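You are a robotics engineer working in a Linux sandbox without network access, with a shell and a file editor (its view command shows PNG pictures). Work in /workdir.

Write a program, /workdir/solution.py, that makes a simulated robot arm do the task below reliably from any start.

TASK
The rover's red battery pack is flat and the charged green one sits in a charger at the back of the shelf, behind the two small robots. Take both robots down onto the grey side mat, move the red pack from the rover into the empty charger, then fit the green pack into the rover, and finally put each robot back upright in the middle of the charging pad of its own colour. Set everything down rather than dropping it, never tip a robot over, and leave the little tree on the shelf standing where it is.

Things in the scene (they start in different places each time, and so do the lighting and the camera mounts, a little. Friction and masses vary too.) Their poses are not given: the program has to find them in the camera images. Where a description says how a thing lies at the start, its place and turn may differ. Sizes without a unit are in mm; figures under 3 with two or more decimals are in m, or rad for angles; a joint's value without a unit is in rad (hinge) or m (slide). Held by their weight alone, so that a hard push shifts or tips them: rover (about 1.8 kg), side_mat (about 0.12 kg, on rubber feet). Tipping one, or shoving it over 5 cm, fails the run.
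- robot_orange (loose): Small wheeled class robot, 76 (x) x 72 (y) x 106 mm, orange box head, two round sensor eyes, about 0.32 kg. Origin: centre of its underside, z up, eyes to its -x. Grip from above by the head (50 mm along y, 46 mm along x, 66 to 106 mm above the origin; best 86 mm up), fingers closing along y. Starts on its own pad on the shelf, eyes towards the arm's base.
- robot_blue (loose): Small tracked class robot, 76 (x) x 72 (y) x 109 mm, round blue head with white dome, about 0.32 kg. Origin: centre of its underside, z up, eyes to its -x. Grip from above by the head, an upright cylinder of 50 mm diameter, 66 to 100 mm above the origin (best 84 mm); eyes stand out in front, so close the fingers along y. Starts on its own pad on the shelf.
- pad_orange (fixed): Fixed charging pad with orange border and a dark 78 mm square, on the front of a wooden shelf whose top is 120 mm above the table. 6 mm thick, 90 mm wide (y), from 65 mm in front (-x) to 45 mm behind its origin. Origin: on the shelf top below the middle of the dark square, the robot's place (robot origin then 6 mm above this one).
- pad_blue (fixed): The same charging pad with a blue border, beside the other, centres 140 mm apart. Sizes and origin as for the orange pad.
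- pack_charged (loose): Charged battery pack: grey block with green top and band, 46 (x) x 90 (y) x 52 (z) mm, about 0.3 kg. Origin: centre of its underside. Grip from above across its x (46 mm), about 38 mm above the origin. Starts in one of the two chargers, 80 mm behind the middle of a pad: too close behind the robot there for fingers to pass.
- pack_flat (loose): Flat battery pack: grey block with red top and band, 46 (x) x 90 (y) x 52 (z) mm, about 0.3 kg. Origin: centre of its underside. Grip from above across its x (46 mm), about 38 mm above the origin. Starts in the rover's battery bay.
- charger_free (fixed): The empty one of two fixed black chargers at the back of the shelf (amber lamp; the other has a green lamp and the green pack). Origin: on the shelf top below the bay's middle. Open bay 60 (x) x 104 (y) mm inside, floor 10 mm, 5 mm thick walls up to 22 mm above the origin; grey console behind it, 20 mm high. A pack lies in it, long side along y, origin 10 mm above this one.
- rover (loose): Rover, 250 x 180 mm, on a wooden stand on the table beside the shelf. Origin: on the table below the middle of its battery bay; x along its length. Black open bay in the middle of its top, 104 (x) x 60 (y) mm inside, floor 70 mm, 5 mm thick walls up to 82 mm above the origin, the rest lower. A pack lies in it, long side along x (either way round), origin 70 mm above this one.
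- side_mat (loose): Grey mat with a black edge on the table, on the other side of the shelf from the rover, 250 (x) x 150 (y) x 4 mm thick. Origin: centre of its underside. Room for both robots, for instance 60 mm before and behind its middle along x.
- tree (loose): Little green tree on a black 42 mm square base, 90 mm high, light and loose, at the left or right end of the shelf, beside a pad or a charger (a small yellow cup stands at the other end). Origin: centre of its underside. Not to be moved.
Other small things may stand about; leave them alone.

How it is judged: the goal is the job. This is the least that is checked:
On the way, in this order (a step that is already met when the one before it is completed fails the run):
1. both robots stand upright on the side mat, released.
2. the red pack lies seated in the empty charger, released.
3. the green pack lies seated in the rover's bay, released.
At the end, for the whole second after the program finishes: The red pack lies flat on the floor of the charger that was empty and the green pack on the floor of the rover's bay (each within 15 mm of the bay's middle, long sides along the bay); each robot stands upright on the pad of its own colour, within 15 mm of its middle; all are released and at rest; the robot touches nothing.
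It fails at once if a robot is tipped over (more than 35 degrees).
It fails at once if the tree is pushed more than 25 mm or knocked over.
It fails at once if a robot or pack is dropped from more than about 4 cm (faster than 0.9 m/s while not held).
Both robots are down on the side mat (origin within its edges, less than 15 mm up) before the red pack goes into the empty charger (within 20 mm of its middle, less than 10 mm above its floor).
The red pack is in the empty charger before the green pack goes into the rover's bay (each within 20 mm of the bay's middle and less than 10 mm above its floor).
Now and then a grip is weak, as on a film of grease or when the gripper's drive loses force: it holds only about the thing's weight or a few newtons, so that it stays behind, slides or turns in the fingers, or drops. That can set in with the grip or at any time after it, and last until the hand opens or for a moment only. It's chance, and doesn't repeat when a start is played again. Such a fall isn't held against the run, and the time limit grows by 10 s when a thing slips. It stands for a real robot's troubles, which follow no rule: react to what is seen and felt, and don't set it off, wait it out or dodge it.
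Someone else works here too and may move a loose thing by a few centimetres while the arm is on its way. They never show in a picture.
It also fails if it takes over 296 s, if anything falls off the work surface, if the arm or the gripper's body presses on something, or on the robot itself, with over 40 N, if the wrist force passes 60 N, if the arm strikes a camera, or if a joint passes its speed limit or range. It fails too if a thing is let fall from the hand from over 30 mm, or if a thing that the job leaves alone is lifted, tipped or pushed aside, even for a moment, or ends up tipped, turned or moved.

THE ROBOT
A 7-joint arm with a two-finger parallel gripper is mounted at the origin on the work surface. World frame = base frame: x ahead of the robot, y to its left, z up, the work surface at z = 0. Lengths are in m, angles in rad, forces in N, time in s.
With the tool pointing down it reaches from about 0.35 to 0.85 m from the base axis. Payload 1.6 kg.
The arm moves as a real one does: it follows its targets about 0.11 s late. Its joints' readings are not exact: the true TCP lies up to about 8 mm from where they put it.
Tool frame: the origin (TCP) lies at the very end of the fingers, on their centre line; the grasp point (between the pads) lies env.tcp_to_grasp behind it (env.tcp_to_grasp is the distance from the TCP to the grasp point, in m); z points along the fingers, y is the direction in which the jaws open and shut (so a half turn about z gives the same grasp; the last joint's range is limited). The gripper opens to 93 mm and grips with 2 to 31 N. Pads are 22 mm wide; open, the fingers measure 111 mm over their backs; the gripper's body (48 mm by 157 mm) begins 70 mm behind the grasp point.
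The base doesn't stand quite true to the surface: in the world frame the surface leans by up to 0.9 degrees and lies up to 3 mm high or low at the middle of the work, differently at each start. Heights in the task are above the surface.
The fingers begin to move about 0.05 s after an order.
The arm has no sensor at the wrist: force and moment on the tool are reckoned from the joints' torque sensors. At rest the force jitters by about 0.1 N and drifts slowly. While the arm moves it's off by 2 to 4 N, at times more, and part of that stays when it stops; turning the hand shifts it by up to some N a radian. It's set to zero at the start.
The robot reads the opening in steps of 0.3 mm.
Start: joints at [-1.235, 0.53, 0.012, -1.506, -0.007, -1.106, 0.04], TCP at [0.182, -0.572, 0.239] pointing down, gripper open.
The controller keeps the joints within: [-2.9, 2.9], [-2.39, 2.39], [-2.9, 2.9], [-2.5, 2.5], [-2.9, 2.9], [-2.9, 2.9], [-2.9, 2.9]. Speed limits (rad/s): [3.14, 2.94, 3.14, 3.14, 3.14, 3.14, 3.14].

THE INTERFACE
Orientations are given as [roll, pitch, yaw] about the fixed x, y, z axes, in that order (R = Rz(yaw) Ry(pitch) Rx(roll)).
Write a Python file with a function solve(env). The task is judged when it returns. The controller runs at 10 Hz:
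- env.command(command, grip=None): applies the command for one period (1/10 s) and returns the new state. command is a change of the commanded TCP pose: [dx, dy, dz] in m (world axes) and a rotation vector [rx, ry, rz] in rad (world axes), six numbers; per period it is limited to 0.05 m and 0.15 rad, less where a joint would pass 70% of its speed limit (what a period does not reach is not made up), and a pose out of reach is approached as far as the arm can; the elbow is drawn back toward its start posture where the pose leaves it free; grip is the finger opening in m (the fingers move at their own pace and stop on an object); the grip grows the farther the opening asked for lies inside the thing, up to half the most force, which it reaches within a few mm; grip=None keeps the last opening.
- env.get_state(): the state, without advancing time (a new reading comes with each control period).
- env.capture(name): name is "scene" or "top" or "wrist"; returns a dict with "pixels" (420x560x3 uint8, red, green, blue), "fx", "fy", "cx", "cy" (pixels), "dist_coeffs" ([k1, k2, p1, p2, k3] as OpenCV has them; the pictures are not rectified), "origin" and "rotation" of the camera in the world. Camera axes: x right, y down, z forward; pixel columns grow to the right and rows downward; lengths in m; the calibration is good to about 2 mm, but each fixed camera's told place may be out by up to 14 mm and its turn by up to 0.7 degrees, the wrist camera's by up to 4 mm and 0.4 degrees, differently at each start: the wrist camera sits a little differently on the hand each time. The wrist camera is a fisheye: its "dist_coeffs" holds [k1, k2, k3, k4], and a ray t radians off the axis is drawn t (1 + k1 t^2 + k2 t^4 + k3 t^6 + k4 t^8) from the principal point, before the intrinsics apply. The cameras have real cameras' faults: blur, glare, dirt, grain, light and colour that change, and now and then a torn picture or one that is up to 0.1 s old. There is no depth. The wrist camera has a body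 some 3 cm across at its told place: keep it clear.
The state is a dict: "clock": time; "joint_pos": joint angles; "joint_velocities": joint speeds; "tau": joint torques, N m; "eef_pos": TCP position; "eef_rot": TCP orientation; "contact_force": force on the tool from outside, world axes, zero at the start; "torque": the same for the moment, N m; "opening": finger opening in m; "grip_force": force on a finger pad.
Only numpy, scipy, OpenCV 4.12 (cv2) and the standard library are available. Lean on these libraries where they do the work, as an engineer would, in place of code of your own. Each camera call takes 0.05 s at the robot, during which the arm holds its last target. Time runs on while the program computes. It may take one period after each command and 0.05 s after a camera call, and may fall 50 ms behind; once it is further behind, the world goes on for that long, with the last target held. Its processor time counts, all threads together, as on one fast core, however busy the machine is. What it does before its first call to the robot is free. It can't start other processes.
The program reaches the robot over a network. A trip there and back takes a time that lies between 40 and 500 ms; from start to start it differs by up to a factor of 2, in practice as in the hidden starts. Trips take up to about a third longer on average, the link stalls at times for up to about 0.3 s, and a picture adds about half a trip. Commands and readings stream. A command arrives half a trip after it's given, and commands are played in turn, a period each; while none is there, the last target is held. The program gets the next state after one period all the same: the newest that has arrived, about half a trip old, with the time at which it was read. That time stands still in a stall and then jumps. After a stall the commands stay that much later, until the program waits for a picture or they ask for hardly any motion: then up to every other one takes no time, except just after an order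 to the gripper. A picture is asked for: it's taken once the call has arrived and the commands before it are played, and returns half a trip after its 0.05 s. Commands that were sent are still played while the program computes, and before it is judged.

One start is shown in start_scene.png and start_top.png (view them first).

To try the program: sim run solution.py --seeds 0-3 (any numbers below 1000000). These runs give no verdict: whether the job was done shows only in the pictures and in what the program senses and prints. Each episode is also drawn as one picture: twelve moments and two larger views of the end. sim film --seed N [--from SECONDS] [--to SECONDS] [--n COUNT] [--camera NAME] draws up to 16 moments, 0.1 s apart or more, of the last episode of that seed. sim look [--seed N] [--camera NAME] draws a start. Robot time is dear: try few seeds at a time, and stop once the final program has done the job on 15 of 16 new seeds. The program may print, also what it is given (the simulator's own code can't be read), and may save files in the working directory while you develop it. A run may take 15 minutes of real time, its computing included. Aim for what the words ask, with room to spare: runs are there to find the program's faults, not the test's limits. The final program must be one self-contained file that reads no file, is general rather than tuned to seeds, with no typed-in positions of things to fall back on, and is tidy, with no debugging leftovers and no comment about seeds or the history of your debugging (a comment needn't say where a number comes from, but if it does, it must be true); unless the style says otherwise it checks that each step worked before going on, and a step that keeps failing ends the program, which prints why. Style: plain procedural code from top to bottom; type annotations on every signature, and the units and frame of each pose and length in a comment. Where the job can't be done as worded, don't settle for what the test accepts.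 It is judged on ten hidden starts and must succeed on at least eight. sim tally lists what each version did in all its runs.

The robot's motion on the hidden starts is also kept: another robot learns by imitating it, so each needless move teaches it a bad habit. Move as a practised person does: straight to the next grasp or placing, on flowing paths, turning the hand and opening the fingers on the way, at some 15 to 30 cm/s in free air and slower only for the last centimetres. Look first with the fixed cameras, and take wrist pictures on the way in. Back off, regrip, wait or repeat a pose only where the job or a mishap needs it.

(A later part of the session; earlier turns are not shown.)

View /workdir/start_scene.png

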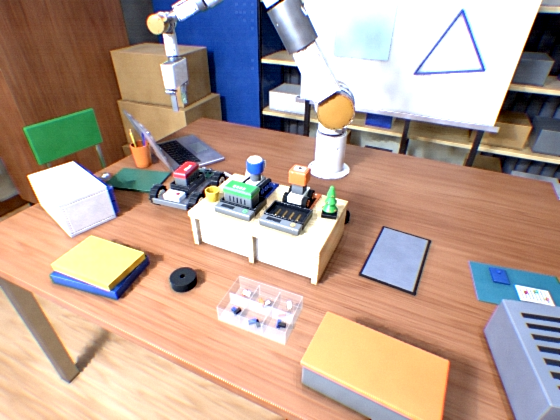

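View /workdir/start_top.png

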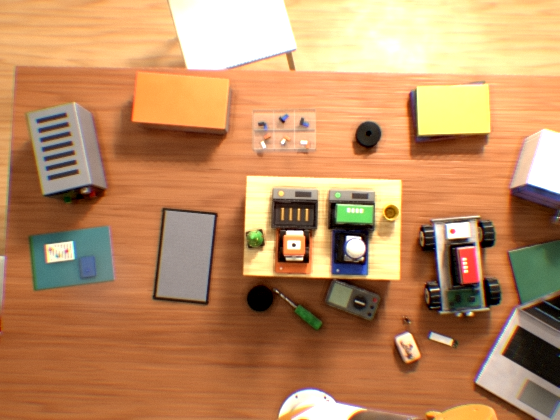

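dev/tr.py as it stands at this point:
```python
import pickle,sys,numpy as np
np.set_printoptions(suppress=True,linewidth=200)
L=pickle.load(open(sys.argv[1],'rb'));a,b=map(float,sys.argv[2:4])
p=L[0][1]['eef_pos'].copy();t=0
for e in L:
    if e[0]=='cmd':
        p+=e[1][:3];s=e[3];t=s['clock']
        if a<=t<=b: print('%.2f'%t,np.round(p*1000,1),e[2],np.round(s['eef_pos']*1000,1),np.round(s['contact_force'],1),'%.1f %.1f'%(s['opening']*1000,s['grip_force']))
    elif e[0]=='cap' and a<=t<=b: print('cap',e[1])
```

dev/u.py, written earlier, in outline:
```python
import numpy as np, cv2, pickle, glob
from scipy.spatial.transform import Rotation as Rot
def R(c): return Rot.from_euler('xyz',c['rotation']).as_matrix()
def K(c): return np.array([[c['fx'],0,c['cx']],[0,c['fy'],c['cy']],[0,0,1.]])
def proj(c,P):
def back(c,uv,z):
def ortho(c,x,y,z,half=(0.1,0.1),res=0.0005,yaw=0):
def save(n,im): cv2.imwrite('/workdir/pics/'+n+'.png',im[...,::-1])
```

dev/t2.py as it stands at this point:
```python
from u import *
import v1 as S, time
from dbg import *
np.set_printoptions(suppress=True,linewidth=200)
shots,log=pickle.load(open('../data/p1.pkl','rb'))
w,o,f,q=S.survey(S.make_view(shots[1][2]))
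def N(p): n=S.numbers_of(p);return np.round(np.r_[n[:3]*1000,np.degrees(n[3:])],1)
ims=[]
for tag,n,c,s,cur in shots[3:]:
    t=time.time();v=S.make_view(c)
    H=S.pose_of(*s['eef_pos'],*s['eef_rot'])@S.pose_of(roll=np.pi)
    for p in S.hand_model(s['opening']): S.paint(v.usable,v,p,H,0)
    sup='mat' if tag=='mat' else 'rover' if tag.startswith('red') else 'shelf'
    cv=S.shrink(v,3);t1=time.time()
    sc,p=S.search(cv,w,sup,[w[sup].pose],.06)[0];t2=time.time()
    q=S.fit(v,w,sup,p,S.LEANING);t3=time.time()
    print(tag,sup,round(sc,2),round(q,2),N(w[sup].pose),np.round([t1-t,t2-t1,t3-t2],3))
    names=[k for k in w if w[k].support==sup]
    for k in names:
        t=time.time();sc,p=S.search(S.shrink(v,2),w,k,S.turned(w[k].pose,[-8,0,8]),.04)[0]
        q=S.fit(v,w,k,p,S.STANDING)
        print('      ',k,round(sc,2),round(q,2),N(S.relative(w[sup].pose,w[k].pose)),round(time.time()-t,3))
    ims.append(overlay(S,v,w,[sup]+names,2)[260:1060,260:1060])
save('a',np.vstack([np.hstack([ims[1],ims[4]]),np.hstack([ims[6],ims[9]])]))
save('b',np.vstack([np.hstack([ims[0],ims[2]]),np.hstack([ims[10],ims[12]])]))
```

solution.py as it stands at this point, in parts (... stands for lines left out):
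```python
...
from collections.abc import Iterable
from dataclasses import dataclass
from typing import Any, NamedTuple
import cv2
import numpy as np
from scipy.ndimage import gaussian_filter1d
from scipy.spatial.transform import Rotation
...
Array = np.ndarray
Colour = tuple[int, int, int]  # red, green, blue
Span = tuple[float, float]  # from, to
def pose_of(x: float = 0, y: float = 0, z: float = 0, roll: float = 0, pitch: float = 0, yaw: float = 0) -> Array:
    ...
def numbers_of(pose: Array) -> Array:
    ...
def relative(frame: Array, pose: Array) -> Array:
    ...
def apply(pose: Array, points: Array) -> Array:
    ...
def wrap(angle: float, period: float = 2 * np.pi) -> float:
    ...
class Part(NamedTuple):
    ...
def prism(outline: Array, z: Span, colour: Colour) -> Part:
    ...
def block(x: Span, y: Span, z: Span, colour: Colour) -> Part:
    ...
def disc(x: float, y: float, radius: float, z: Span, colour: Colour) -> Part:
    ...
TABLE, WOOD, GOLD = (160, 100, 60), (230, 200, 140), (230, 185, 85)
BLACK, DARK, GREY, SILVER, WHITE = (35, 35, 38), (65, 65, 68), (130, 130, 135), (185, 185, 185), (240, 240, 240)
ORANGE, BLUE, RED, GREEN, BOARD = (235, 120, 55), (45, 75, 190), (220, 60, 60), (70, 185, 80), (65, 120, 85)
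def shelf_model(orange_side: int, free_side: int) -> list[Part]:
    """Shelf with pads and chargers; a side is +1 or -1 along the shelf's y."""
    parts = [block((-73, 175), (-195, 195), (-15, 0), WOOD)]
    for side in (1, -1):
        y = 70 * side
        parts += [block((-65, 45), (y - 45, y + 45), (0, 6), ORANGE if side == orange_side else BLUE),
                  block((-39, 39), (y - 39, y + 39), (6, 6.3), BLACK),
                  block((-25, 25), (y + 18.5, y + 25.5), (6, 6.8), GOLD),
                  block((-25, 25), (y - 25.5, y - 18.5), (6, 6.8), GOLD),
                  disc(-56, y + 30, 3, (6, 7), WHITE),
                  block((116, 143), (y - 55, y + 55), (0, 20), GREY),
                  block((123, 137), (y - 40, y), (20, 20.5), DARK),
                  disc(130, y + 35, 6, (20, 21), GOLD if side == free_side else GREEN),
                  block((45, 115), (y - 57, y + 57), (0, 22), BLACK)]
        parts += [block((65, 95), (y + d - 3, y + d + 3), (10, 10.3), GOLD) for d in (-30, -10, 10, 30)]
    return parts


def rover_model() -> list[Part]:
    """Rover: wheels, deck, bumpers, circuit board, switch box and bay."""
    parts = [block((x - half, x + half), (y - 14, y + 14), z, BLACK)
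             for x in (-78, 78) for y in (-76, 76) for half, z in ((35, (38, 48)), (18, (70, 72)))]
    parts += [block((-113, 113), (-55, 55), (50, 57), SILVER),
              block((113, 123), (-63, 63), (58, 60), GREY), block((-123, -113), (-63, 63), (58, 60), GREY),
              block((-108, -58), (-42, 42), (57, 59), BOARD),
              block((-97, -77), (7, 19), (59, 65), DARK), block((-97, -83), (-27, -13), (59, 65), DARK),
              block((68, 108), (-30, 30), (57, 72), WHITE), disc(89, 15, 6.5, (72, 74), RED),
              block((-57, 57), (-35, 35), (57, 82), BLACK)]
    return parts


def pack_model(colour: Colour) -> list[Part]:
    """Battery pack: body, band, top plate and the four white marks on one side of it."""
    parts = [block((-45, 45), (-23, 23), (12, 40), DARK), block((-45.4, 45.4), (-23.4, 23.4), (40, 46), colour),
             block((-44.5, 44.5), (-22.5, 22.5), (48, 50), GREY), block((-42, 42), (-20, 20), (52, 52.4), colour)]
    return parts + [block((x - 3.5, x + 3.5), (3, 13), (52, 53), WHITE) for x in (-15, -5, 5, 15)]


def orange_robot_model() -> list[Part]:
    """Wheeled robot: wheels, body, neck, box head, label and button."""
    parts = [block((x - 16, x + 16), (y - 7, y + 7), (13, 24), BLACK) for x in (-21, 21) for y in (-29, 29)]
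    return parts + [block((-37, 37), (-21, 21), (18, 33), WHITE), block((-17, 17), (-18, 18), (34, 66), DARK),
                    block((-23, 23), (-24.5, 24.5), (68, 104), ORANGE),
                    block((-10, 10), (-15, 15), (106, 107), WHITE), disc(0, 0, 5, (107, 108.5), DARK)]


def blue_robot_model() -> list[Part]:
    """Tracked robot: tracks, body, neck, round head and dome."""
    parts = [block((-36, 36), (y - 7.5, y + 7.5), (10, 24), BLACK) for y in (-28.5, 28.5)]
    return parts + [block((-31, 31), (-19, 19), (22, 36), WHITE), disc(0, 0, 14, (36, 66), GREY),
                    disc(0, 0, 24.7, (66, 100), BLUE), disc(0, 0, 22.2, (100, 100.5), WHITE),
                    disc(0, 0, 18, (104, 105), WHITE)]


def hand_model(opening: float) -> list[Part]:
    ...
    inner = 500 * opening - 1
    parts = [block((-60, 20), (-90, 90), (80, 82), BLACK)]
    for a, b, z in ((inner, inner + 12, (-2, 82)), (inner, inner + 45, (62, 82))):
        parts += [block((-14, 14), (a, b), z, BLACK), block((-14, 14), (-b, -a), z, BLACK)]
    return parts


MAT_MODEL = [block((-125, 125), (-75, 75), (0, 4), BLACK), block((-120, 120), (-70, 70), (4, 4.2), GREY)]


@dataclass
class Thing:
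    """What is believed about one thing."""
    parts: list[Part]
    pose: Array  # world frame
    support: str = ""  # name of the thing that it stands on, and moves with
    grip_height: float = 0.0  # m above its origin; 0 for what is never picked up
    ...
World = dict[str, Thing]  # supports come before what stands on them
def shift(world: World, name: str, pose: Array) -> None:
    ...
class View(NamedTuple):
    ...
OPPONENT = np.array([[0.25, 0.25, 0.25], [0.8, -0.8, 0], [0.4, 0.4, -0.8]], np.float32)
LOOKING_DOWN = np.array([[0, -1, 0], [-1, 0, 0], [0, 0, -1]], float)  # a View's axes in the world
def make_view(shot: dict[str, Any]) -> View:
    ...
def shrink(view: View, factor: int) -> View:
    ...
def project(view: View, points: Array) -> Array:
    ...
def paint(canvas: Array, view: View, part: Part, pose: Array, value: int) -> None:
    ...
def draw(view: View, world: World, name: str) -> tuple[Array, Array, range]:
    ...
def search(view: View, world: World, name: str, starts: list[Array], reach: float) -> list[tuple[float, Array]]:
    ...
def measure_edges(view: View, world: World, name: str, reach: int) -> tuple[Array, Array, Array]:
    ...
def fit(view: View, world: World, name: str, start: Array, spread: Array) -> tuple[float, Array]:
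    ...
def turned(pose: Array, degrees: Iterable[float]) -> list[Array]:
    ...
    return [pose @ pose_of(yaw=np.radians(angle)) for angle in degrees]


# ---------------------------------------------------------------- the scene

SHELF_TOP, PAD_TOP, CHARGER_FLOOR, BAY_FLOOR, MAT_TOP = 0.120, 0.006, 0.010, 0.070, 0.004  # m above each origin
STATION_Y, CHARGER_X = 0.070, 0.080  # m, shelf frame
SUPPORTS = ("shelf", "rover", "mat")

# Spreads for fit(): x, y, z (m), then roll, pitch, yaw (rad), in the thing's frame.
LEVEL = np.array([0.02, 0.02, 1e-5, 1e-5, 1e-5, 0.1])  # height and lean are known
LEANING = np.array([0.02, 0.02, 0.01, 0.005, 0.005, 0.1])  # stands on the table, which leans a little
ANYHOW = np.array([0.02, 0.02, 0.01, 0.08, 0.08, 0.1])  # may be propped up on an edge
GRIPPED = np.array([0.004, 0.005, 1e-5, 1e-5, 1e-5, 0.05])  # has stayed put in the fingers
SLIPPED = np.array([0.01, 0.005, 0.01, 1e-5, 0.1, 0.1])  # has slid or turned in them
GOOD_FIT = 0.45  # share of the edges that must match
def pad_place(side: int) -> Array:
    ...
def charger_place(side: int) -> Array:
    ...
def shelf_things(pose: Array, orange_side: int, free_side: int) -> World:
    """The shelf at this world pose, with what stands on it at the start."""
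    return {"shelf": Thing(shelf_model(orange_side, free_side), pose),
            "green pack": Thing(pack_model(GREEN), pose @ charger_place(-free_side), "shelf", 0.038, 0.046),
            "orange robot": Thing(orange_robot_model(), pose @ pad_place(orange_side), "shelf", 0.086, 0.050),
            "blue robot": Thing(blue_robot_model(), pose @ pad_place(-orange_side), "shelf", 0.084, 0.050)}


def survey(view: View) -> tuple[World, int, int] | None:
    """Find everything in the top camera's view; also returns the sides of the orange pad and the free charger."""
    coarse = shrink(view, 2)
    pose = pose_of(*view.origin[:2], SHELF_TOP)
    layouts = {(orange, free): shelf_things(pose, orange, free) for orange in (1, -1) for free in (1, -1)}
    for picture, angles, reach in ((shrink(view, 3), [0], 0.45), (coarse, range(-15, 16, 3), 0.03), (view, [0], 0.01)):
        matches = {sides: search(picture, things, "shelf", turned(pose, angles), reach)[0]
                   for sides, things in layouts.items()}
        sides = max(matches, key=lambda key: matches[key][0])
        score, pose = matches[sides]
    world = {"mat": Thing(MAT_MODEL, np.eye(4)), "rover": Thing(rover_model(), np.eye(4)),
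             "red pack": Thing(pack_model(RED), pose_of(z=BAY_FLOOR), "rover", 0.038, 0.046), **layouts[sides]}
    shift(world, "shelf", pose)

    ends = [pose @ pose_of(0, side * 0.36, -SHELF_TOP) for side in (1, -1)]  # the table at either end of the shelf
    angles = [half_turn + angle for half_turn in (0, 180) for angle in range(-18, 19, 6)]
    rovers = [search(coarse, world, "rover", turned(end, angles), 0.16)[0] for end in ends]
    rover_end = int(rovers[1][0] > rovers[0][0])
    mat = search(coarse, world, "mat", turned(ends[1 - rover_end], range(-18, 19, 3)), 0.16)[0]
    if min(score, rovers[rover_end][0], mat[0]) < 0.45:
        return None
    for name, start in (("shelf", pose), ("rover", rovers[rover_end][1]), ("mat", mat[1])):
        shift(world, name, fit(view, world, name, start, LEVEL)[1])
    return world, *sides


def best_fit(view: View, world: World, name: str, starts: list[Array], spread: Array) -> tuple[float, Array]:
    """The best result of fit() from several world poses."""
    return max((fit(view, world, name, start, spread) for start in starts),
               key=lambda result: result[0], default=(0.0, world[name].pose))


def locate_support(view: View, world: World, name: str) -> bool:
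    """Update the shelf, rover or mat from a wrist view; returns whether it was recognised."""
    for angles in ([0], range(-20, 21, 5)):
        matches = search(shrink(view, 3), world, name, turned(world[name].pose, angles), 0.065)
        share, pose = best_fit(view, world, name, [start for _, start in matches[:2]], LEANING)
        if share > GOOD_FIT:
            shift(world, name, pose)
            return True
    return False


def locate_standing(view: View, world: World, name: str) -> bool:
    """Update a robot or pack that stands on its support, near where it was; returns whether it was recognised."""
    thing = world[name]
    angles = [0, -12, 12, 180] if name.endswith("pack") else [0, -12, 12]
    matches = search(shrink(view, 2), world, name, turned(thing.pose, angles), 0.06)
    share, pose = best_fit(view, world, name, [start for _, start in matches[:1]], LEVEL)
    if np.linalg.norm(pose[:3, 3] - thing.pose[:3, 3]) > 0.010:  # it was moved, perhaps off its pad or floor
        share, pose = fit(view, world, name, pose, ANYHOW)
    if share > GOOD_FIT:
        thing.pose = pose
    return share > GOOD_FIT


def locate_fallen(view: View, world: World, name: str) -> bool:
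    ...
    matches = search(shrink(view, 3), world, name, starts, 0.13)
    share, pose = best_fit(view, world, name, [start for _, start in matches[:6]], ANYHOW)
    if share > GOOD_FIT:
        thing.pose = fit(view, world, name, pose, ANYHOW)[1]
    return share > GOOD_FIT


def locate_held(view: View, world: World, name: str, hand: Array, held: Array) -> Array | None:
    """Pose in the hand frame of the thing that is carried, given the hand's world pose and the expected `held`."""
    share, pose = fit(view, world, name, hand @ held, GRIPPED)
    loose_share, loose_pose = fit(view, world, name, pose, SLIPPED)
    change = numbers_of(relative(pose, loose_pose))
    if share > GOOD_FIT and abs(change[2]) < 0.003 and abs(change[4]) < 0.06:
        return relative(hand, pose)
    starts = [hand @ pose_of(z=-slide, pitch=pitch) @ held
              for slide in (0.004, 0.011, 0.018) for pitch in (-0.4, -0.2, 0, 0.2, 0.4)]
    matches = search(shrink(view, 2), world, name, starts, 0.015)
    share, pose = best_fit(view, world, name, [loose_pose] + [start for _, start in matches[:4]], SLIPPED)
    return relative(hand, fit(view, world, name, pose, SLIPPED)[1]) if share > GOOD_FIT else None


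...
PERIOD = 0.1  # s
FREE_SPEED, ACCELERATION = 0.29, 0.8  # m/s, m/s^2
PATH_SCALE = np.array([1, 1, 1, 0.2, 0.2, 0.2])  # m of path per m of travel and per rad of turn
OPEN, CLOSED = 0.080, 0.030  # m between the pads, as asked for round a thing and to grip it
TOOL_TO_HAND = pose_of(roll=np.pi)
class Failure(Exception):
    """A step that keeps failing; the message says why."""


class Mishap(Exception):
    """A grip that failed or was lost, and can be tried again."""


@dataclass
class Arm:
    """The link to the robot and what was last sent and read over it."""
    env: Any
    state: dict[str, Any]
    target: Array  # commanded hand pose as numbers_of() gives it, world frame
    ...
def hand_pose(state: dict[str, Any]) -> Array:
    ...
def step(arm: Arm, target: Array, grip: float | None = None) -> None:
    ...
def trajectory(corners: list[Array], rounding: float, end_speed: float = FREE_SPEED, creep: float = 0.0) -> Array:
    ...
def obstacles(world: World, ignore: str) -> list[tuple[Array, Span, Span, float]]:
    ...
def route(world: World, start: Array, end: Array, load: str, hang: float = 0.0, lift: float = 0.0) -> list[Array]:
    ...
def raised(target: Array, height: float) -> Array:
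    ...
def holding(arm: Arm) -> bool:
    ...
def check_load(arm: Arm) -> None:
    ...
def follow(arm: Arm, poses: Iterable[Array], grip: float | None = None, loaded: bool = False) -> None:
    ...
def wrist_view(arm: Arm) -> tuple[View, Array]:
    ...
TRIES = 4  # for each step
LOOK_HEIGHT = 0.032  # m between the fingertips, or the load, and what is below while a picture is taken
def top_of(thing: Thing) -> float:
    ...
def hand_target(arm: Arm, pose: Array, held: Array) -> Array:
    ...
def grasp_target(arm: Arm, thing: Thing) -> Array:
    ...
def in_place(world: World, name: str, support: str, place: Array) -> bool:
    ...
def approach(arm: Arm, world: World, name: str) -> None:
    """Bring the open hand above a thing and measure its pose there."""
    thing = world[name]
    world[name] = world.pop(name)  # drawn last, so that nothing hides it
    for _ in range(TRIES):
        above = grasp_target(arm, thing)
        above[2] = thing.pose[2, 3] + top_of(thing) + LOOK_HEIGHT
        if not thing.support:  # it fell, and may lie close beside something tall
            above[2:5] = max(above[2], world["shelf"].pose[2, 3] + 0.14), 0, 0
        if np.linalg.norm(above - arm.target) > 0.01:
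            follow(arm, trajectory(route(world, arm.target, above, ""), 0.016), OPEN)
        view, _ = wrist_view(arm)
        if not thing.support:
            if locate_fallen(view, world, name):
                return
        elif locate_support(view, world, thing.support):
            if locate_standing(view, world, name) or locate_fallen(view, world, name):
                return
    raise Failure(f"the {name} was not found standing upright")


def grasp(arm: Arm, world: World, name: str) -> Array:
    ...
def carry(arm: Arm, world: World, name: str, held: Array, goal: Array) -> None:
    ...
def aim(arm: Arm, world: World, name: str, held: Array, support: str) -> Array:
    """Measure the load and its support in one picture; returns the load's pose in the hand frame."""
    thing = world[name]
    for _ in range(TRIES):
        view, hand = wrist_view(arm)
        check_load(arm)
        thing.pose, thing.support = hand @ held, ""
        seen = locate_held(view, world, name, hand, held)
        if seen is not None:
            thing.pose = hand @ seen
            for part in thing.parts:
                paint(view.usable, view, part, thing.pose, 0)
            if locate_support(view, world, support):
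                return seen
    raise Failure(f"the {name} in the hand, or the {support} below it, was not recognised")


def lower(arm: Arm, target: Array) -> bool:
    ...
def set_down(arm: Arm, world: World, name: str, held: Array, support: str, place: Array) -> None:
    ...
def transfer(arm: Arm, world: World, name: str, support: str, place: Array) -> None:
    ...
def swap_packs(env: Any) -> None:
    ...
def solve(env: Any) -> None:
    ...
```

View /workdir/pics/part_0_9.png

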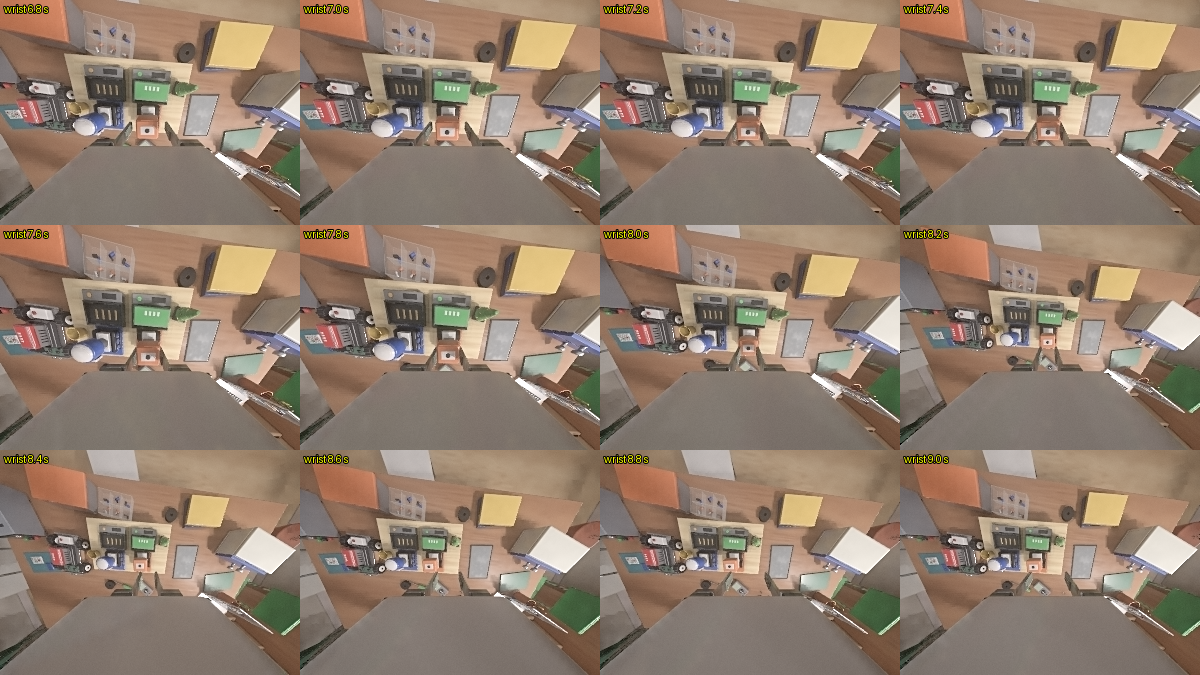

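```bash
cd /workdir/dev; cat > rp.py <<'E'
import sys,pickle,glob,numpy as np,cv2
sys.path.insert(0,'/workdir'); import solution as S
np.set_printoptions(suppress=True,linewidth=200)
def N(p):
    n=S.numbers_of(p);return ' '.join('%6.1f'%v for v in np.r_[n[:3]*1000,np.degrees(n[3:])])
def mkworld(sides,snap):
    w={"mat": S.Thing(S.MAT_MODEL, np.eye(4)), "rover": S.Thing(S.rover_model(), np.eye(4)),"red pack": S.Thing(S.pack_model(S.RED), np.eye(4), "rover", 0.038, 0.046), **S.shelf_things(np.eye(4),*sides)}
    o={}
    for k,(p,s) in snap.items():
        if k in w: o[k]=w[k];o[k].pose=p.copy();o[k].support=s
    return o
def locs(files=None):
    for f in files or sorted(glob.glob('/workdir/data/run_*.pkl')):
        L=pickle.load(open(f,'rb'));sides=None;cam=None;ci=-1
        for i,e in enumerate(L):
            if e[0]=='sides': sides=e[1]
            if e[0]=='cap' and e[1]=='wrist':
                shot=e[2];ci+=1;cp=S.pose_of(*shot['origin'],*shot['rotation'])
                if cam is None: cam=S.relative(S.hand_pose(L[0][1]),cp);continue
                if sides is None: break
                hand=cp@np.linalg.inv(cam);view=S.make_view(shot)
                for p in S.hand_model(L[i+1][1]['opening']): S.paint(view.usable,view,p,hand,0)
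            if e[0]=='loc':
                _,fn,name,a,b,af,o,sh=e
                w=mkworld(sides,af)
                if fn=='locate_held' and o is not None: w[name].pose=hand@o
                yield dict(f=f,ci=ci,fn=fn,name=name,args=a,before=mkworld(sides,b),after=w,out=o,view=view,hand=hand,shares=sh,shot=shot)
                if fn=='locate_held':
                    view=view._replace(usable=view.usable.copy())
                    for p in w[name].parts: S.paint(view.usable,view,p,w[name].pose,0)
E
cat > cal.py <<'E'
from rp import *
from collections import defaultdict
R=defaultdict(list)
for d in locs():
    w,n,v=d['after'],d['name'],d['view'];t=w[n]
    if d['fn']=='locate_held': sp=S.GRIPPED;st=d['args'][0]@d['args'][1]
    elif d['fn']=='locate_support': sp=S.LEANING;st=t.pose
    else: sp=S.LEVEL;st=t.pose
    q,p=S.fit(v,w,n,st,sp);S.shift(w,n,p)
    if d['ci']>=13 and n!='shelf' and q<.6: continue
    pts,nr,off=S.measure_edges(v,w,n,4)
    loc=S.apply(np.linalg.inv(p),pts);rim=np.vstack([x.rim for x in t.parts]);out=np.vstack([x.outward for x in t.parts]);num=np.repeat(range(len(t.parts)),[len(x.rim) for x in t.parts])
    for l,P,o in zip(loc,pts,off):
        i=np.argmin(np.abs(rim-l).sum(1));k=num[i];c=t.parts[k].corners
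        a=np.arctan2(out[i,1],out[i,0]);side=['+x','+y','-x','-y'][int(np.round(a/(np.pi/2)))%4]
        top='T' if abs(l[2]-c[:,2].max())<1e-5 else 'b'
        R[(n.split()[-1] if 'pack' in n else n,k,tuple(np.round(np.c_[c.min(0),c.max(0)].ravel()*1000,1).tolist()),side+top)].append(o*(v.origin[2]-P[2])/v.focal*1000)
last=None
for key in sorted(R):
    x=np.array(R[key]);g=x[np.isfinite(x)]
    if len(x)<15: continue
    if key[:3]!=last: print('\n',*key[:3],end=': ');last=key[:3]
    print(key[3],'%.1f~%.1f(%d,%d%%)'%(np.median(g),np.median(abs(g-np.median(g))),len(x),100*len(g)/len(x)) if len(g) else 'none',end=' ')
E
python3 cal.py; echo; python3 tr.py ../data/run_221220965.pkl 13.7 14.1;  python3 tr.py ../data/run_221207924.pkl 9.5 9.9
```

```text

 blue robot 0 (-36.0, 36.0, -36.0, -21.0, 10.0, 24.0): +xb 0.5~1.2(25,92%) +yb 1.5~0.5(18,50%) -yT -0.2~0.4(181,89%) 
 blue robot 1 (-36.0, 36.0, 21.0, 36.0, 10.0, 24.0): +xb -0.1~2.2(27,81%) +yT -0.0~0.3(151,99%) -yb 2.0~0.8(17,29%) 
 blue robot 2 (-31.0, 31.0, -19.0, 19.0, 22.0, 36.0): +xb -0.1~0.2(130,78%) +yT -1.5~0.3(72,97%) +yb -0.7~0.5(26,96%) -yT -0.7~0.2(72,100%) -yb 0.0~0.2(62,100%) 
 blue robot 4 (-24.6, 24.7, -24.7, 24.7, 66.0, 100.0): +xb -0.8~0.2(156,93%) +yT -0.2~0.3(65,73%) +yb -0.1~0.3(64,62%) -xT -0.3~0.3(167,69%) -yT 0.1~0.3(69,92%) -yb 0.1~0.2(63,92%) 
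 blue robot 5 (-22.2, 22.2, -22.2, 22.2, 100.5, 100.5): +xT -0.5~0.4(156,100%) +yT -0.5~0.3(101,100%) -xT -0.4~0.2(102,99%) -yT -0.2~0.2(108,100%) 
 mat 0 (-125.0, 125.0, -75.0, 75.0, 0.0, 4.0): +xT 0.2~0.2(244,100%) +xb -0.0~0.3(165,100%) +yT 0.1~0.4(226,100%) +yb 1.1~0.3(156,100%) -xT 0.1~0.1(36,100%) -yT 0.1~0.1(220,100%) -yb 1.1~0.1(154,100%) 
 mat 1 (-120.0, 120.0, -70.0, 70.0, 4.2, 4.2): +xT -1.4~0.4(212,99%) +yT -1.5~0.3(231,100%) -xT -0.3~0.2(35,100%) -yT -0.9~0.3(221,100%) 
 orange robot 0 (-37.0, -5.0, -36.0, -22.0, 13.0, 24.0): -yT 0.1~0.2(72,100%) -yb 1.2~0.2(42,100%) 
 orange robot 2 (5.0, 37.0, -36.0, -22.0, 13.0, 24.0): +xb 0.0~0.2(36,86%) -yT 0.2~0.3(110,100%) -yb 1.3~0.3(32,100%) 
 orange robot 3 (5.0, 37.0, 22.0, 36.0, 13.0, 24.0): +xb -0.0~0.3(30,96%) +yT 0.8~0.4(107,96%) 
 orange robot 4 (-37.0, 37.0, -21.0, 21.0, 18.0, 33.0): +xb -0.2~0.4(150,85%) +yT 0.1~0.2(82,100%) +yb 1.3~0.6(26,100%) -yT 0.1~0.2(82,100%) -yb 1.0~0.2(61,100%) 
 orange robot 5 (-17.0, 17.0, -18.0, 18.0, 34.0, 66.0): +xb -0.0~0.6(120,62%) 
 orange robot 6 (-23.0, 23.0, -24.5, 24.5, 68.0, 104.0): +xb -0.4~0.2(180,82%) +yT 0.0~0.3(77,85%) -xT -1.4~0.2(179,81%) -yT 0.1~0.2(93,96%) 
 orange robot 7 (-10.0, 10.0, -15.0, 15.0, 107.0, 107.0): +xT 0.4~0.2(120,100%) +yT 0.2~0.1(75,100%) -xT 0.1~0.1(120,100%) -yT 0.1~0.1(75,100%) 
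 orange robot 8 (-5.0, 5.0, -5.0, 5.0, 108.5, 108.5): +xT 0.8~0.2(45,100%) +yT 0.4~0.1(45,100%) -xT 0.1~0.1(45,100%) -yT 0.0~0.2(45,100%) 
 pack 1 (-45.4, 45.4, -23.4, 23.4, 40.0, 46.0): +xT 1.3~0.2(22,100%) +xb 0.6~0.3(168,92%) 
 pack 2 (-44.5, 44.5, -22.5, 22.5, 50.0, 50.0): +xT 0.3~0.2(165,100%) +yT 0.6~0.2(228,94%) -xT 0.6~0.1(28,78%) -yT 0.8~0.1(231,93%) 
 pack 3 (-42.0, 42.0, -20.0, 20.0, 52.4, 52.4): +xT -0.1~0.1(150,100%) +yT 0.0~0.1(240,100%) -xT 0.7~0.3(90,92%) -yT -0.0~0.1(235,100%) 
 pack 4 (-18.5, -11.5, 3.0, 13.0, 53.0, 53.0): +xT -0.6~0.2(30,100%) +yT 0.1~0.1(30,100%) -xT 0.0~0.1(30,100%) -yT 0.1~0.1(30,100%) 
 pack 5 (-8.5, -1.5, 3.0, 13.0, 53.0, 53.0): +xT -0.6~0.2(30,100%) +yT 0.1~0.1(30,100%) -xT -0.1~0.1(30,100%) -yT 0.1~0.1(30,100%) 
 pack 6 (1.5, 8.5, 3.0, 13.0, 53.0, 53.0): +xT -0.6~0.2(30,100%) +yT 0.0~0.1(30,100%) -xT -0.1~0.1(30,100%) -yT 0.1~0.1(30,100%) 
 pack 7 (11.5, 18.5, 3.0, 13.0, 53.0, 53.0): +xT -0.5~0.2(30,100%) +yT 0.0~0.1(30,100%) -xT -0.1~0.1(30,100%) -yT 0.1~0.1(30,100%) 
 rover 0 (-113.0, -43.0, -90.0, -62.0, 38.0, 48.0): +xb 2.1~1.3(29,48%) -yT 1.4~1.9(29,41%) 
 rover 2 (-113.0, -43.0, 62.0, 90.0, 38.0, 48.0): +xb 0.2~1.0(34,41%) +yT 0.3~0.9(26,26%) -yb -0.8~0.9(47,21%) 
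 rover 3 (-96.0, -60.0, 62.0, 90.0, 72.0, 72.0): +yT 0.2~0.3(16,100%) -xT 0.5~1.6(16,100%) 
 rover 4 (43.0, 113.0, -90.0, -62.0, 38.0, 48.0): +xT -2.0~0.2(38,100%) +yb -2.2~0.9(96,16%) -xT 1.0~0.7(42,47%) -yT 3.5~0.4(45,17%) 
 rover 5 (60.0, 96.0, -90.0, -62.0, 72.0, 72.0): -yT -0.1~0.2(54,100%) 
 rover 6 (43.0, 113.0, 62.0, 90.0, 38.0, 48.0): +xT -1.9~0.2(36,100%) +xb -1.0~0.1(16,93%) +yT 3.1~0.7(45,22%) -xT 0.8~1.2(42,71%) -yb 2.4~1.5(65,21%) 
 rover 7 (60.0, 96.0, 62.0, 90.0, 72.0, 72.0): +yT 0.1~0.4(54,100%) 
 rover 8 (-113.0, 113.0, -55.0, 55.0, 50.0, 57.0): +yT -0.3~0.2(114,97%) +yb 1.1~0.1(19,94%) -xT -0.5~0.3(27,85%) -yT 0.3~0.3(102,96%) 
 rover 9 (113.0, 123.0, -63.0, 63.0, 60.0, 60.0): +xT 0.1~0.2(144,100%) -xT -0.2~0.2(144,94%) 
 rover 10 (-123.0, -113.0, -63.0, 63.0, 60.0, 60.0): +xT 2.0~0.2(48,29%) -xT 0.1~0.2(24,75%) 
 rover 11 (-108.0, -58.0, -42.0, 42.0, 59.0, 59.0): +yT 0.5~0.2(36,86%) -xT -0.2~0.1(63,30%) -yT 0.5~0.3(36,63%) 
 rover 14 (68.0, 108.0, -30.0, 30.0, 57.0, 72.0): +xT -1.0~0.2(90,98%) +xb -0.0~0.2(27,100%) +yT -1.8~0.3(60,100%) -xT -0.7~0.2(90,100%) -xb 0.2~0.2(58,100%) -yT -0.3~0.1(60,100%) 
 rover 15 (82.7, 95.5, 8.5, 21.5, 74.0, 74.0): +xT -0.4~0.1(24,100%) +yT 0.6~0.3(18,100%) -xT 1.2~0.3(18,100%) -yT 0.4~0.3(18,100%) 
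 rover 16 (-57.0, 57.0, -35.0, 35.0, 57.0, 82.0): +xT -0.2~0.2(17,100%) +xb -2.7~0.7(108,54%) +yT 0.2~0.1(88,100%) -yT 0.0~0.2(100,98%) 
 shelf 0 (-73.0, 175.0, -195.0, 195.0, -15.0, 0.0): +xT -1.2~0.3(495,100%) +yT -1.1~0.5(409,83%) -xT 1.1~0.3(298,98%) -yT -0.3~0.2(480,89%) 
 shelf 1 (-65.0, 45.0, 25.0, 115.0, 0.0, 6.0): +yT -0.3~0.1(141,97%) +yb 0.7~0.1(69,98%) -xT -0.6~0.2(247,90%) -yT -0.6~0.3(151,99%) -yb -0.6~0.3(404,90%) 
 shelf 2 (-39.0, 39.0, 31.0, 109.0, 6.3, 6.3): +xT -0.4~0.2(395,76%) +yT 0.0~0.1(64,92%) -xT 0.2~0.1(78,98%) -yT -0.2~0.2(302,94%) 
 shelf 3 (-25.0, 25.0, 88.5, 95.5, 6.8, 6.8): +yT 0.1~0.1(32,100%) -yT 0.3~0.3(39,100%) 
 shelf 4 (-25.0, 25.0, 44.5, 51.5, 6.8, 6.8): +yT -0.2~0.1(49,91%) -yT 0.1~0.2(49,91%) 
 shelf 5 (-59.0, -53.0, 97.0, 103.0, 7.0, 7.0): +xT 0.4~0.3(21,66%) -xT 0.3~0.8(40,50%) -yT 0.2~0.6(20,50%) 
 shelf 6 (116.0, 143.0, 15.0, 125.0, 0.0, 20.0): +xT 1.0~0.2(471,96%) +yT 1.1~0.3(125,96%) -yT -1.1~0.5(45,62%) -yb 0.3~0.2(109,54%) 
 shelf 7 (123.0, 137.0, 30.0, 70.0, 20.5, 20.5): +xT -0.1~0.2(206,100%) +yT 0.4~0.2(79,100%) -xT 0.1~0.1(206,100%) -yT -0.4~0.2(88,100%) 
 shelf 8 (124.0, 136.0, 99.0, 111.0, 21.0, 21.0): +xT 0.1~0.2(72,100%) +yT 0.9~0.2(36,100%) -xT 0.4~0.2(72,100%) -yT -0.0~0.2(36,100%) 
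 shelf 9 (45.0, 115.0, 13.0, 127.0, 0.0, 22.0): +xT 1.2~0.4(452,100%) +xb 2.9~0.3(21,90%) +yT -0.0~0.1(239,99%) -xT -0.1~0.2(461,76%) -xb 0.8~0.5(15,73%) -yT -1.0~0.2(109,66%) -yb -2.8~0.4(257,22%) 
 shelf 10 (65.0, 95.0, 37.0, 43.0, 10.3, 10.3): +xT -0.1~0.1(18,100%) +yT 0.2~0.1(72,100%) -xT 0.2~0.1(18,100%) -yT 0.4~0.2(72,100%) 
 shelf 11 (65.0, 95.0, 57.0, 63.0, 10.3, 10.3): +xT -0.1~0.2(18,100%) +yT 0.3~0.1(72,100%) -xT 0.4~0.1(18,100%) -yT 0.3~0.3(72,100%) 
 shelf 12 (65.0, 95.0, 77.0, 83.0, 10.3, 10.3): +xT -0.2~0.2(18,100%) +yT 0.4~0.1(72,100%) -xT 0.3~0.1(18,100%) -yT 0.3~0.2(72,100%) 
 shelf 13 (65.0, 95.0, 97.0, 103.0, 10.3, 10.3): +xT -0.1~0.1(18,100%) +yT 0.5~0.2(72,100%) -xT 0.2~0.2(18,100%) -yT 0.4~0.3(72,100%) 
 shelf 14 (-65.0, 45.0, -115.0, -25.0, 0.0, 6.0): +yT -0.6~0.2(313,86%) +yb -0.0~0.5(361,87%) -xT -0.5~0.2(287,98%) -yT -0.7~0.5(452,91%) -yb 0.3~0.5(253,96%) 
 shelf 15 (-39.0, 39.0, -109.0, -31.0, 6.3, 6.3): +xT -0.4~0.1(444,86%) +yT -0.1~0.1(238,99%) -xT 0.1~0.2(240,100%) -yT -0.3~0.1(275,100%) 
 shelf 16 (-25.0, 25.0, -51.5, -44.5, 6.8, 6.8): +xT -0.2~0.1(24,95%) +yT -0.3~0.1(132,100%) -xT 0.4~0.2(24,100%) -yT 0.2~0.2(146,100%) 
 shelf 17 (-25.0, 25.0, -95.5, -88.5, 6.8, 6.8): +xT -0.3~0.2(25,100%) +yT -0.4~0.2(146,100%) -xT 0.5~0.1(24,100%) -yT 0.3~0.2(144,100%) 
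 shelf 18 (-59.0, -53.0, -43.0, -37.0, 7.0, 7.0): +xT 0.3~0.2(48,100%) +yT -0.1~0.2(24,100%) -xT -0.1~0.3(48,100%) -yT 0.2~0.2(24,100%) 
 shelf 19 (116.0, 143.0, -125.0, -15.0, 0.0, 20.0): +xT 1.1~0.3(531,98%) +yT 1.4~0.3(110,91%) +yb 0.9~0.6(60,56%) -yT 0.6~0.7(143,95%) -yb 0.8~0.3(18,100%) 
 shelf 20 (123.0, 137.0, -110.0, -70.0, 20.5, 20.5): +xT 0.0~0.1(230,100%) +yT 0.0~0.2(92,100%) -xT -0.0~0.1(230,100%) -yT 0.0~0.2(92,100%) 
 shelf 21 (124.0, 136.0, -41.0, -29.0, 21.0, 21.0): +xT 0.2~0.1(88,100%) +yT 0.1~0.1(44,100%) -xT 0.3~0.1(88,100%) -yT 0.3~0.1(44,100%) 
 shelf 22 (45.0, 115.0, -127.0, -13.0, 0.0, 22.0): +xT 1.2~0.6(533,96%) +xb 3.1~0.4(18,72%) +yT -0.2~0.2(260,91%) +yb -0.1~0.1(162,47%) -xT -0.1~0.1(532,81%) -yT -0.4~0.3(276,62%) -yb -2.5~0.3(54,90%) 
 shelf 23 (65.0, 95.0, -103.0, -97.0, 10.3, 10.3): +xT -0.0~0.2(16,100%) +yT -0.1~0.1(64,100%) -xT 0.3~0.2(16,100%) -yT 0.6~0.3(64,100%) 
 shelf 24 (65.0, 95.0, -83.0, -77.0, 10.3, 10.3): +xT -0.1~0.1(16,100%) +yT -0.2~0.1(64,100%) -xT 0.1~0.1(16,100%) -yT 0.6~0.2(64,100%) 
 shelf 25 (65.0, 95.0, -63.0, -57.0, 10.3, 10.3): +xT -0.1~0.1(16,100%) +yT -0.0~0.1(64,100%) -xT 0.3~0.2(16,100%) -yT 0.6~0.2(64,100%) 
 shelf 26 (65.0, 95.0, -43.0, -37.0, 10.3, 10.3): +xT -0.2~0.1(16,100%) +yT -0.0~0.1(64,100%) -xT 0.2~0.1(16,100%) -yT 0.5~0.2(64,100%) 
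13.72 [ 609.4 -335.4  112.7] None [ 602.6 -296.   213.5] [-2.1  1.5 -3.8] 50.0 15.5
13.79 [ 609.4 -335.4  110.6] None [ 604.3 -306.8  194.5] [-1.1  2.7 -4.4] 50.0 15.5
13.89 [ 609.4 -335.4  110.5] None [ 606.2 -320.7  169.1] [-2.6  2.5 -5.6] 50.0 15.5
14.00 [ 609.4 -335.4  110.5] None [ 608.1 -331.7  143.3] [-2.3  2.7 -4.7] 50.0 15.5
14.10 [ 609.4 -335.4  110.5] None [ 608.4 -335.1  124.4] [-1.4  1.9 -3.6] 50.0 15.5
cap wrist
9.52 [ 646.2 -377.8  108.8] None [ 636.1 -338.   219.8] [-0.2  0.8 -3.1] 49.7 15.5
9.62 [ 646.2 -377.8  108.5] None [ 639.6 -351.4  193.9] [-1.5  1.9 -2.2] 49.7 15.5
9.78 [ 646.2 -377.8  108.5] None [ 644.7 -370.7  153.8] [-0.5  0.4 -3.8] 49.7 15.5
9.88 [ 646.2 -377.8  108.5] None [ 646.7 -376.   130.1] [-0.3 -0.  -5. ] 49.7 15.5
cap wrist
```

```bash
cd /workdir/dev; python3 - <<'E'
s=open('../solution.py').read()
def r(a,b):
    global s
    assert a in s,a
    s=s.replace(a,b)
r('(-73, 175), (-195, 195)','(-74, 174), (-194.5, 194.5)')
r('block((-65, 45), (y - 45, y + 45), (0, 6)','block((-64.5, 45), (y - 44.5, y + 44.5), (0, 6)')
r('block((116, 143), (y - 55, y + 55), (0, 20)','block((116, 144), (y - 56, y + 56), (4, 20)')
r('block((45, 115), (y - 57, y + 57), (0, 22)','block((45, 116), (y - 57, y + 57), (4, 22)')
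r('''    parts = [block((x - half, x + half), (y - 14, y + 14), z, BLACK)
             for x in (-78, 78) for y in (-76, 76) for half, z in ((35, (38, 48)), (18, (70, 72)))]
''','''    parts = []
    for x in (-77, 77):
        for y in (-76, 76):
            tyre = block((x - 34, x + 34), (y - 14, y + 14), (38, 54), BLACK)
            parts += [tyre._replace(rim=tyre.rim[:0], outward=tyre.outward[:0]),  # too knobbly to fit to
                      block((x - 16, x + 16), (y - 14, y + 14), (70, 72), BLACK)]
''')
r('block((68, 108), (-30, 30), (57, 72), WHITE), disc(89, 15, 6.5, (72, 74), RED)','block((68.5, 107), (-29.7, 28.5), (57, 72), WHITE), disc(88.2, 15, 7, (72, 74), RED)')
r('(-35, 35), (57, 82)','(-35, 35), (65, 82)')
r('block((-45.4, 45.4), (-23.4, 23.4), (40, 46), colour)','block((-46, 46), (-23.8, 23.8), (40, 46), colour)')
r('block((-44.5, 44.5), (-22.5, 22.5), (48, 50), GREY)','block((-45, 45), (-23.2, 23.2), (48, 50), GREY)')
r('(x - 3.5, x + 3.5), (3, 13), (52, 53)','(x - 3.25, x + 3.25), (3, 13), (52, 53.2)')
r('block((-23, 23), (-24.5, 24.5), (68, 104), ORANGE)','block((-22.5, 22.5), (-24.6, 24.6), (68, 102.5), ORANGE)')
r('block((-10, 10), (-15, 15), (106, 107), WHITE), disc(0, 0, 5, (107, 108.5), DARK)','block((-10.2, 10.2), (-15.1, 15.1), (106, 106.8), WHITE), disc(0, 0, 5.3, (107, 108), DARK)')
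r('(y - 7, y + 7), (13, 24), BLACK) for x in (-21, 21) for y in (-29, 29)','(y - 7, y + 7), (13, 24), BLACK) for x in (-21, 21) for y in (-29.4, 29.4)')
r('block((-31, 31), (-19, 19), (22, 36), WHITE)','block((-31, 31), (-18.2, 18.2), (22, 36), WHITE)')
r('disc(0, 0, 24.7, (66, 100), BLUE), disc(0, 0, 22.2,','disc(0, 0, 24.6, (68, 100), BLUE), disc(0, 0, 21.8,')
r('block((-120, 120), (-70, 70)','block((-118.8, 118.8), (-68.8, 68.8)')
r('block((-125, 125), (-75, 75), (0, 4), BLACK)','block((-125, 125), (-75, 75), (2, 4), BLACK)')
open('../solution.py','w').write(s)
E
cat > zc.py <<'E'
from rp import *
from collections import defaultdict
PL={'shelf':{'pack':.010,'robot':.006},'rover':{'pack':.07},'mat':{'robot':.004}}
for f in sys.argv[1:] or sorted(glob.glob('/workdir/data/run_*.pkl')):
    L=pickle.load(open(f,'rb'))
    ev={};ci=-1;prev=None
    for e in L:
        if e[0]=='cap' and e[1]=='wrist': ci+=1
        if e[0]=='cmd':
            st=e[3]
            if st['grip_force']>10 and ('g',ci) not in ev and e[2]==.03: ev['g',ci]=st
            if e[2]==.08 and st['grip_force']>10 and ('r',ci) not in ev: ev['r',ci]=st
    for d in locs([f]):
        w,n,v=d['after'],d['name'],d['view']
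        if d['fn']=='locate_support':
            q,p=S.fit(v,w,n,w[n].pose,S.LEANING);sup=(n,p,q)
            if ('r',d['ci']) in ev:
                P=ev['r',d['ci']]['eef_pos'];z=(np.linalg.inv(p)@np.r_[P,1])[2]-PL[n][nm.split()[1]]
                print('%-13s %-5s>%-5s q %.2f %.2f err %5.1f  | held %.2f %.2f dz %5.1f dx %4.1f pitch %4.1f'%(nm,pick[0],n,pick[2],q,1000*(z-hang),*hh))
        if d['fn']=='locate_standing' and ('g',d['ci']) in ev:
            nm=n;P=ev['g',d['ci']]['eef_pos'];hang=(np.linalg.inv(sup[1])@np.r_[P,1])[2]-PL[sup[0]][n.split()[1]];pick=sup
        if d['fn']=='locate_held':
            h=d['args'][1].copy();h[2,3]=-hang
            q,p=S.fit(v,w,n,d['hand']@h,S.GRIPPED);q2,p2=S.fit(v,w,n,p,S.SLIPPED);c=S.numbers_of(S.relative(p,p2));hh=(q,q2,c[2]*1000,c[0]*1000,np.degrees(c[4]))
E
python3 zc.py | sort; python3 -c "
from u import *
from scipy.optimize import least_squares
shots,log=pickle.load(open('../data/p1.pkl','rb'))
W={s[0]:s[2] for s in shots if s[1]=='wrist'}
obs=[('orange',(917-560,176)),('orange2',(1483-1120,112)),('free-',(860-560,126)),('blue',(1003-560,602-420))]
r=least_squares(lambda p:np.concatenate([proj(W[t],p)[0]-uv for t,uv in obs]),[.5,0,.1]);print('cup rim',r.x,r.fun)"
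```

```text
blue robot    mat  >shelf q 0.94 0.87 err  -1.5  | held 0.54 0.55 dz   1.7 dx  0.7 pitch  0.1
blue robot    mat  >shelf q 0.96 0.87 err  -1.3  | held 0.59 0.62 dz   1.1 dx  0.4 pitch  0.0
blue robot    mat  >shelf q 0.99 0.84 err  -1.9  | held 0.66 0.67 dz   1.0 dx -0.0 pitch  0.3
blue robot    shelf>mat   q 0.86 0.97 err   2.4  | held 0.55 0.60 dz  -1.1 dx  0.7 pitch -0.7
blue robot    shelf>mat   q 0.87 0.99 err   2.6  | held 0.69 0.73 dz  -1.2 dx  0.2 pitch -0.5
blue robot    shelf>mat   q 0.92 1.00 err   1.0  | held 0.70 0.68 dz  -0.4 dx  0.6 pitch -0.6
green pack    shelf>rover q 0.87 0.80 err   1.5  | held 0.92 0.93 dz   1.1 dx  1.1 pitch -0.6
green pack    shelf>rover q 0.88 0.82 err   2.0  | held 0.87 0.90 dz   0.9 dx  1.1 pitch -0.7
green pack    shelf>rover q 0.93 0.81 err   1.1  | held 0.90 0.90 dz   1.1 dx  0.2 pitch  0.1
orange robot  mat  >shelf q 0.96 0.77 err  -1.1  | held 0.61 0.68 dz   2.3 dx -0.3 pitch  0.9
orange robot  mat  >shelf q 0.96 0.89 err  -1.3  | held 0.76 0.82 dz   2.3 dx  0.1 pitch  0.7
orange robot  mat  >shelf q 0.98 0.89 err  -1.0  | held 0.75 0.87 dz   2.4 dx  0.1 pitch  0.7
orange robot  shelf>mat   q 0.78 0.88 err   1.9  | held 0.79 0.76 dz   0.5 dx -0.2 pitch  0.3
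orange robot  shelf>mat   q 0.85 0.94 err   1.5  | held 0.82 0.82 dz   0.8 dx  0.6 pitch -0.1
orange robot  shelf>mat   q 0.88 0.95 err   1.7  | held 0.75 0.75 dz   0.4 dx  0.1 pitch  0.1
red pack      rover>shelf q 0.67 0.89 err   1.3  | held 0.97 0.97 dz  -1.1 dx -1.0 pitch  0.6
red pack      rover>shelf q 0.72 0.93 err  -2.4  | held 0.70 0.92 dz   2.4 dx  0.9 pitch -0.2
red pack      rover>shelf q 0.77 0.87 err  -1.6  | held 0.75 0.96 dz   2.3 dx  0.5 pitch  0.1
cup rim [ 0.5903438  -0.23244516  0.13866791] [-2.0578916  -1.42101164 -1.26268691  0.4075345   1.50445878 -1.69325344
  2.18637226 -0.63535547]
```

```bash
cd /workdir/dev; python3 - <<'E'
s=open('../solution.py').read()
def r(a,b):
    global s
    assert a in s,a
    s=s.replace(a,b)
def cut(a,b,new):
    global s
    i=s.index(a);j=s.index(b,i);s=s[:i]+new+s[j:]
cut('MAT_MODEL =','@dataclass','''MAT_MODEL = [block((-124.4, 124.4), (-74.5, 74.5), (2, 4), BLACK), block((-118.1, 118.1), (-68.4, 68.4), (4, 4.2), GREY)]


''')
cut('    parts += [block((-113, 113), (-55','    return parts','''    parts += [block((-113, 113), (-55, 55), (49, 55.5), SILVER),
              block((113, 123), (-63, 63), (57, 58.5), GREY), block((-123, -113), (-63, 63), (57, 58.5), GREY),
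              block((-108, -58), (-42.3, 42.3), (56, 57.5), BOARD),
              block((-97, -77), (7, 19), (58, 63.5), DARK), block((-97, -83), (-27, -13), (58, 63.5), DARK),
              block((68.5, 107), (-29.7, 28.5), (56, 70.5), WHITE), disc(88.2, 15, 7, (71, 72.5), RED),
              block((-57, 57), (-35, 35), (64, 82), BLACK)]
''')
r('(y - 14, y + 14), (70, 72)','(y - 14, y + 14), (69, 70.5)')
r('SUPPORTS = ("shelf", "rover", "mat")\n','TREE_HEIGHT, CUP_HEIGHT = 0.090, 0.050  # m; the cup\'s is an upper bound\n')
r('''def survey(view: View) -> tuple[World, int, int] | None:
    """Find everything in the top camera's view; also returns the sides of the orange pad and the free charger."""''','''def end_heights(view: View, shelf: Array) -> dict[int, float]:
    """For either side of the shelf (world pose), the height (m) of what stands at that end: tree or cup."""
    greenness = {}
    for side in (1, -1):
        spots = np.array([[x, side * y, 0.04] for x in np.arange(-0.04, 0.13, 0.003) for y in (0.155, 0.165, 0.175)])
        column, row = np.round(project(view, apply(shelf, spots))).astype(int).T
        greenness[side] = -np.percentile(view.image[row, column, 1], 4)
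    return {side: CUP_HEIGHT if greenness[-side] > greenness[side] + 15 else TREE_HEIGHT for side in (1, -1)}


class Layout(NamedTuple):
    """What differs about the shelf from start to start; a side is +1 or -1 along its y."""
    orange_side: int
    free_side: int
    end_heights: dict[int, float]  # m above the shelf, by side


def survey(view: View) -> tuple[World, Layout] | None:
    """Find everything in the top camera's view."""''')
r('    return world, *sides\n','    return world, Layout(*sides, end_heights(view, world["shelf"].pose))\n')
open('../solution.py','w').write(s)
E
python3 zc.py | sort | cut -c1-50; python3 -c "
from u import *
from rp import *
c=dict(pickle.load(open(glob.glob('../data/p0*')[0],'rb'))['top'])
for s in range(4,40):
  c['pixels']=np.ascontiguousarray(cv2.imread('../data/tops/%d.png'%s)[...,::-1])
  view=S.make_view(c);w,l=S.survey(view);g=[]
  for side in (1,-1):
        spots = np.array([[x, side * y, 0.04] for x in np.arange(-0.04, 0.13, 0.003) for y in (0.155, 0.165, 0.175)])
        column, row = np.round(S.project(view, S.apply(w['shelf'].pose, spots))).astype(int).T
        g.append(round(-np.percentile(view.image[row, column, 1], 4)))
  print(s,l[:2],g,end=' | ')
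"
```

```text
blue robot    mat  >shelf q 0.96 0.87 err   0.5  |
blue robot    mat  >shelf q 0.97 0.87 err   0.1  |
blue robot    mat  >shelf q 0.99 0.84 err  -0.3  |
blue robot    shelf>mat   q 0.86 0.97 err   0.8  |
blue robot    shelf>mat   q 0.87 0.99 err   1.0  |
blue robot    shelf>mat   q 0.92 0.99 err  -0.6  |
green pack    shelf>rover q 0.87 0.82 err   0.2  |
green pack    shelf>rover q 0.88 0.81 err   0.5  |
green pack    shelf>rover q 0.93 0.81 err  -0.4  |
orange robot  mat  >shelf q 0.95 0.89 err   0.3  |
orange robot  mat  >shelf q 0.96 0.77 err   0.7  |
orange robot  mat  >shelf q 0.99 0.89 err   0.8  |
orange robot  shelf>mat   q 0.78 0.88 err   0.3  |
orange robot  shelf>mat   q 0.85 0.94 err  -0.1  |
orange robot  shelf>mat   q 0.88 0.94 err   0.1  |
red pack      rover>shelf q 0.64 0.89 err   2.4  |
red pack      rover>shelf q 0.71 0.93 err  -1.1  |
red pack      rover>shelf q 0.78 0.87 err  -0.2  |
4 (-1, -1) [-22, 29] | 5 (1, -1) [68, 0] | 6 (1, -1) [49, -26] | 7 (-1, 1) [67, -23] | 8 (-1, -1) [-12, 33] | 9 (-1, 1) [0, 74] | 10 (-1, -1) [52, -14] | 11 (-1, 1) [49, 0] | 12 (-1, 1) [35, 0] | 13 (1, -1) [-21, 46] | 14 (1, 1) [-19, 72] | 15 (-1, 1) [45, -15] | 16 (-1, -1) [-24, 48] | 17 (-1, 1) [69, -8] | 18 (1, 1) [47, 0] | 19 (-1, 1) [31, -34] | 20 (1, 1) [0, 65] | 21 (1, -1) [-27, 37] | 22 (1, 1) [-8, 32] | 23 (1, 1) [25, -19] | 24 (-1, 1) [-19, 33] | 25 (1, 1) [-30, 42] | 26 (-1, -1) [51, 3] | 27 (-1, 1) [56, -23] | 28 (1, 1) [-26, 31] | 29 (-1, -1) [-21, 27] | 30 (-1, 1) [-10, 57] | 31 (-1, 1) [37, -24] | 32 (-1, -1) [42, -15] | 33 (1, 1) [-15, 34] | 34 (1, -1) [35, -21] | 35 (-1, -1) [42, -21] | 36 (-1, -1) [-16, 51] | 37 (1, -1) [0, 0] | 38 (-1, -1) [65, -7] | 39 (-1, 1) [-8, 55] |
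```

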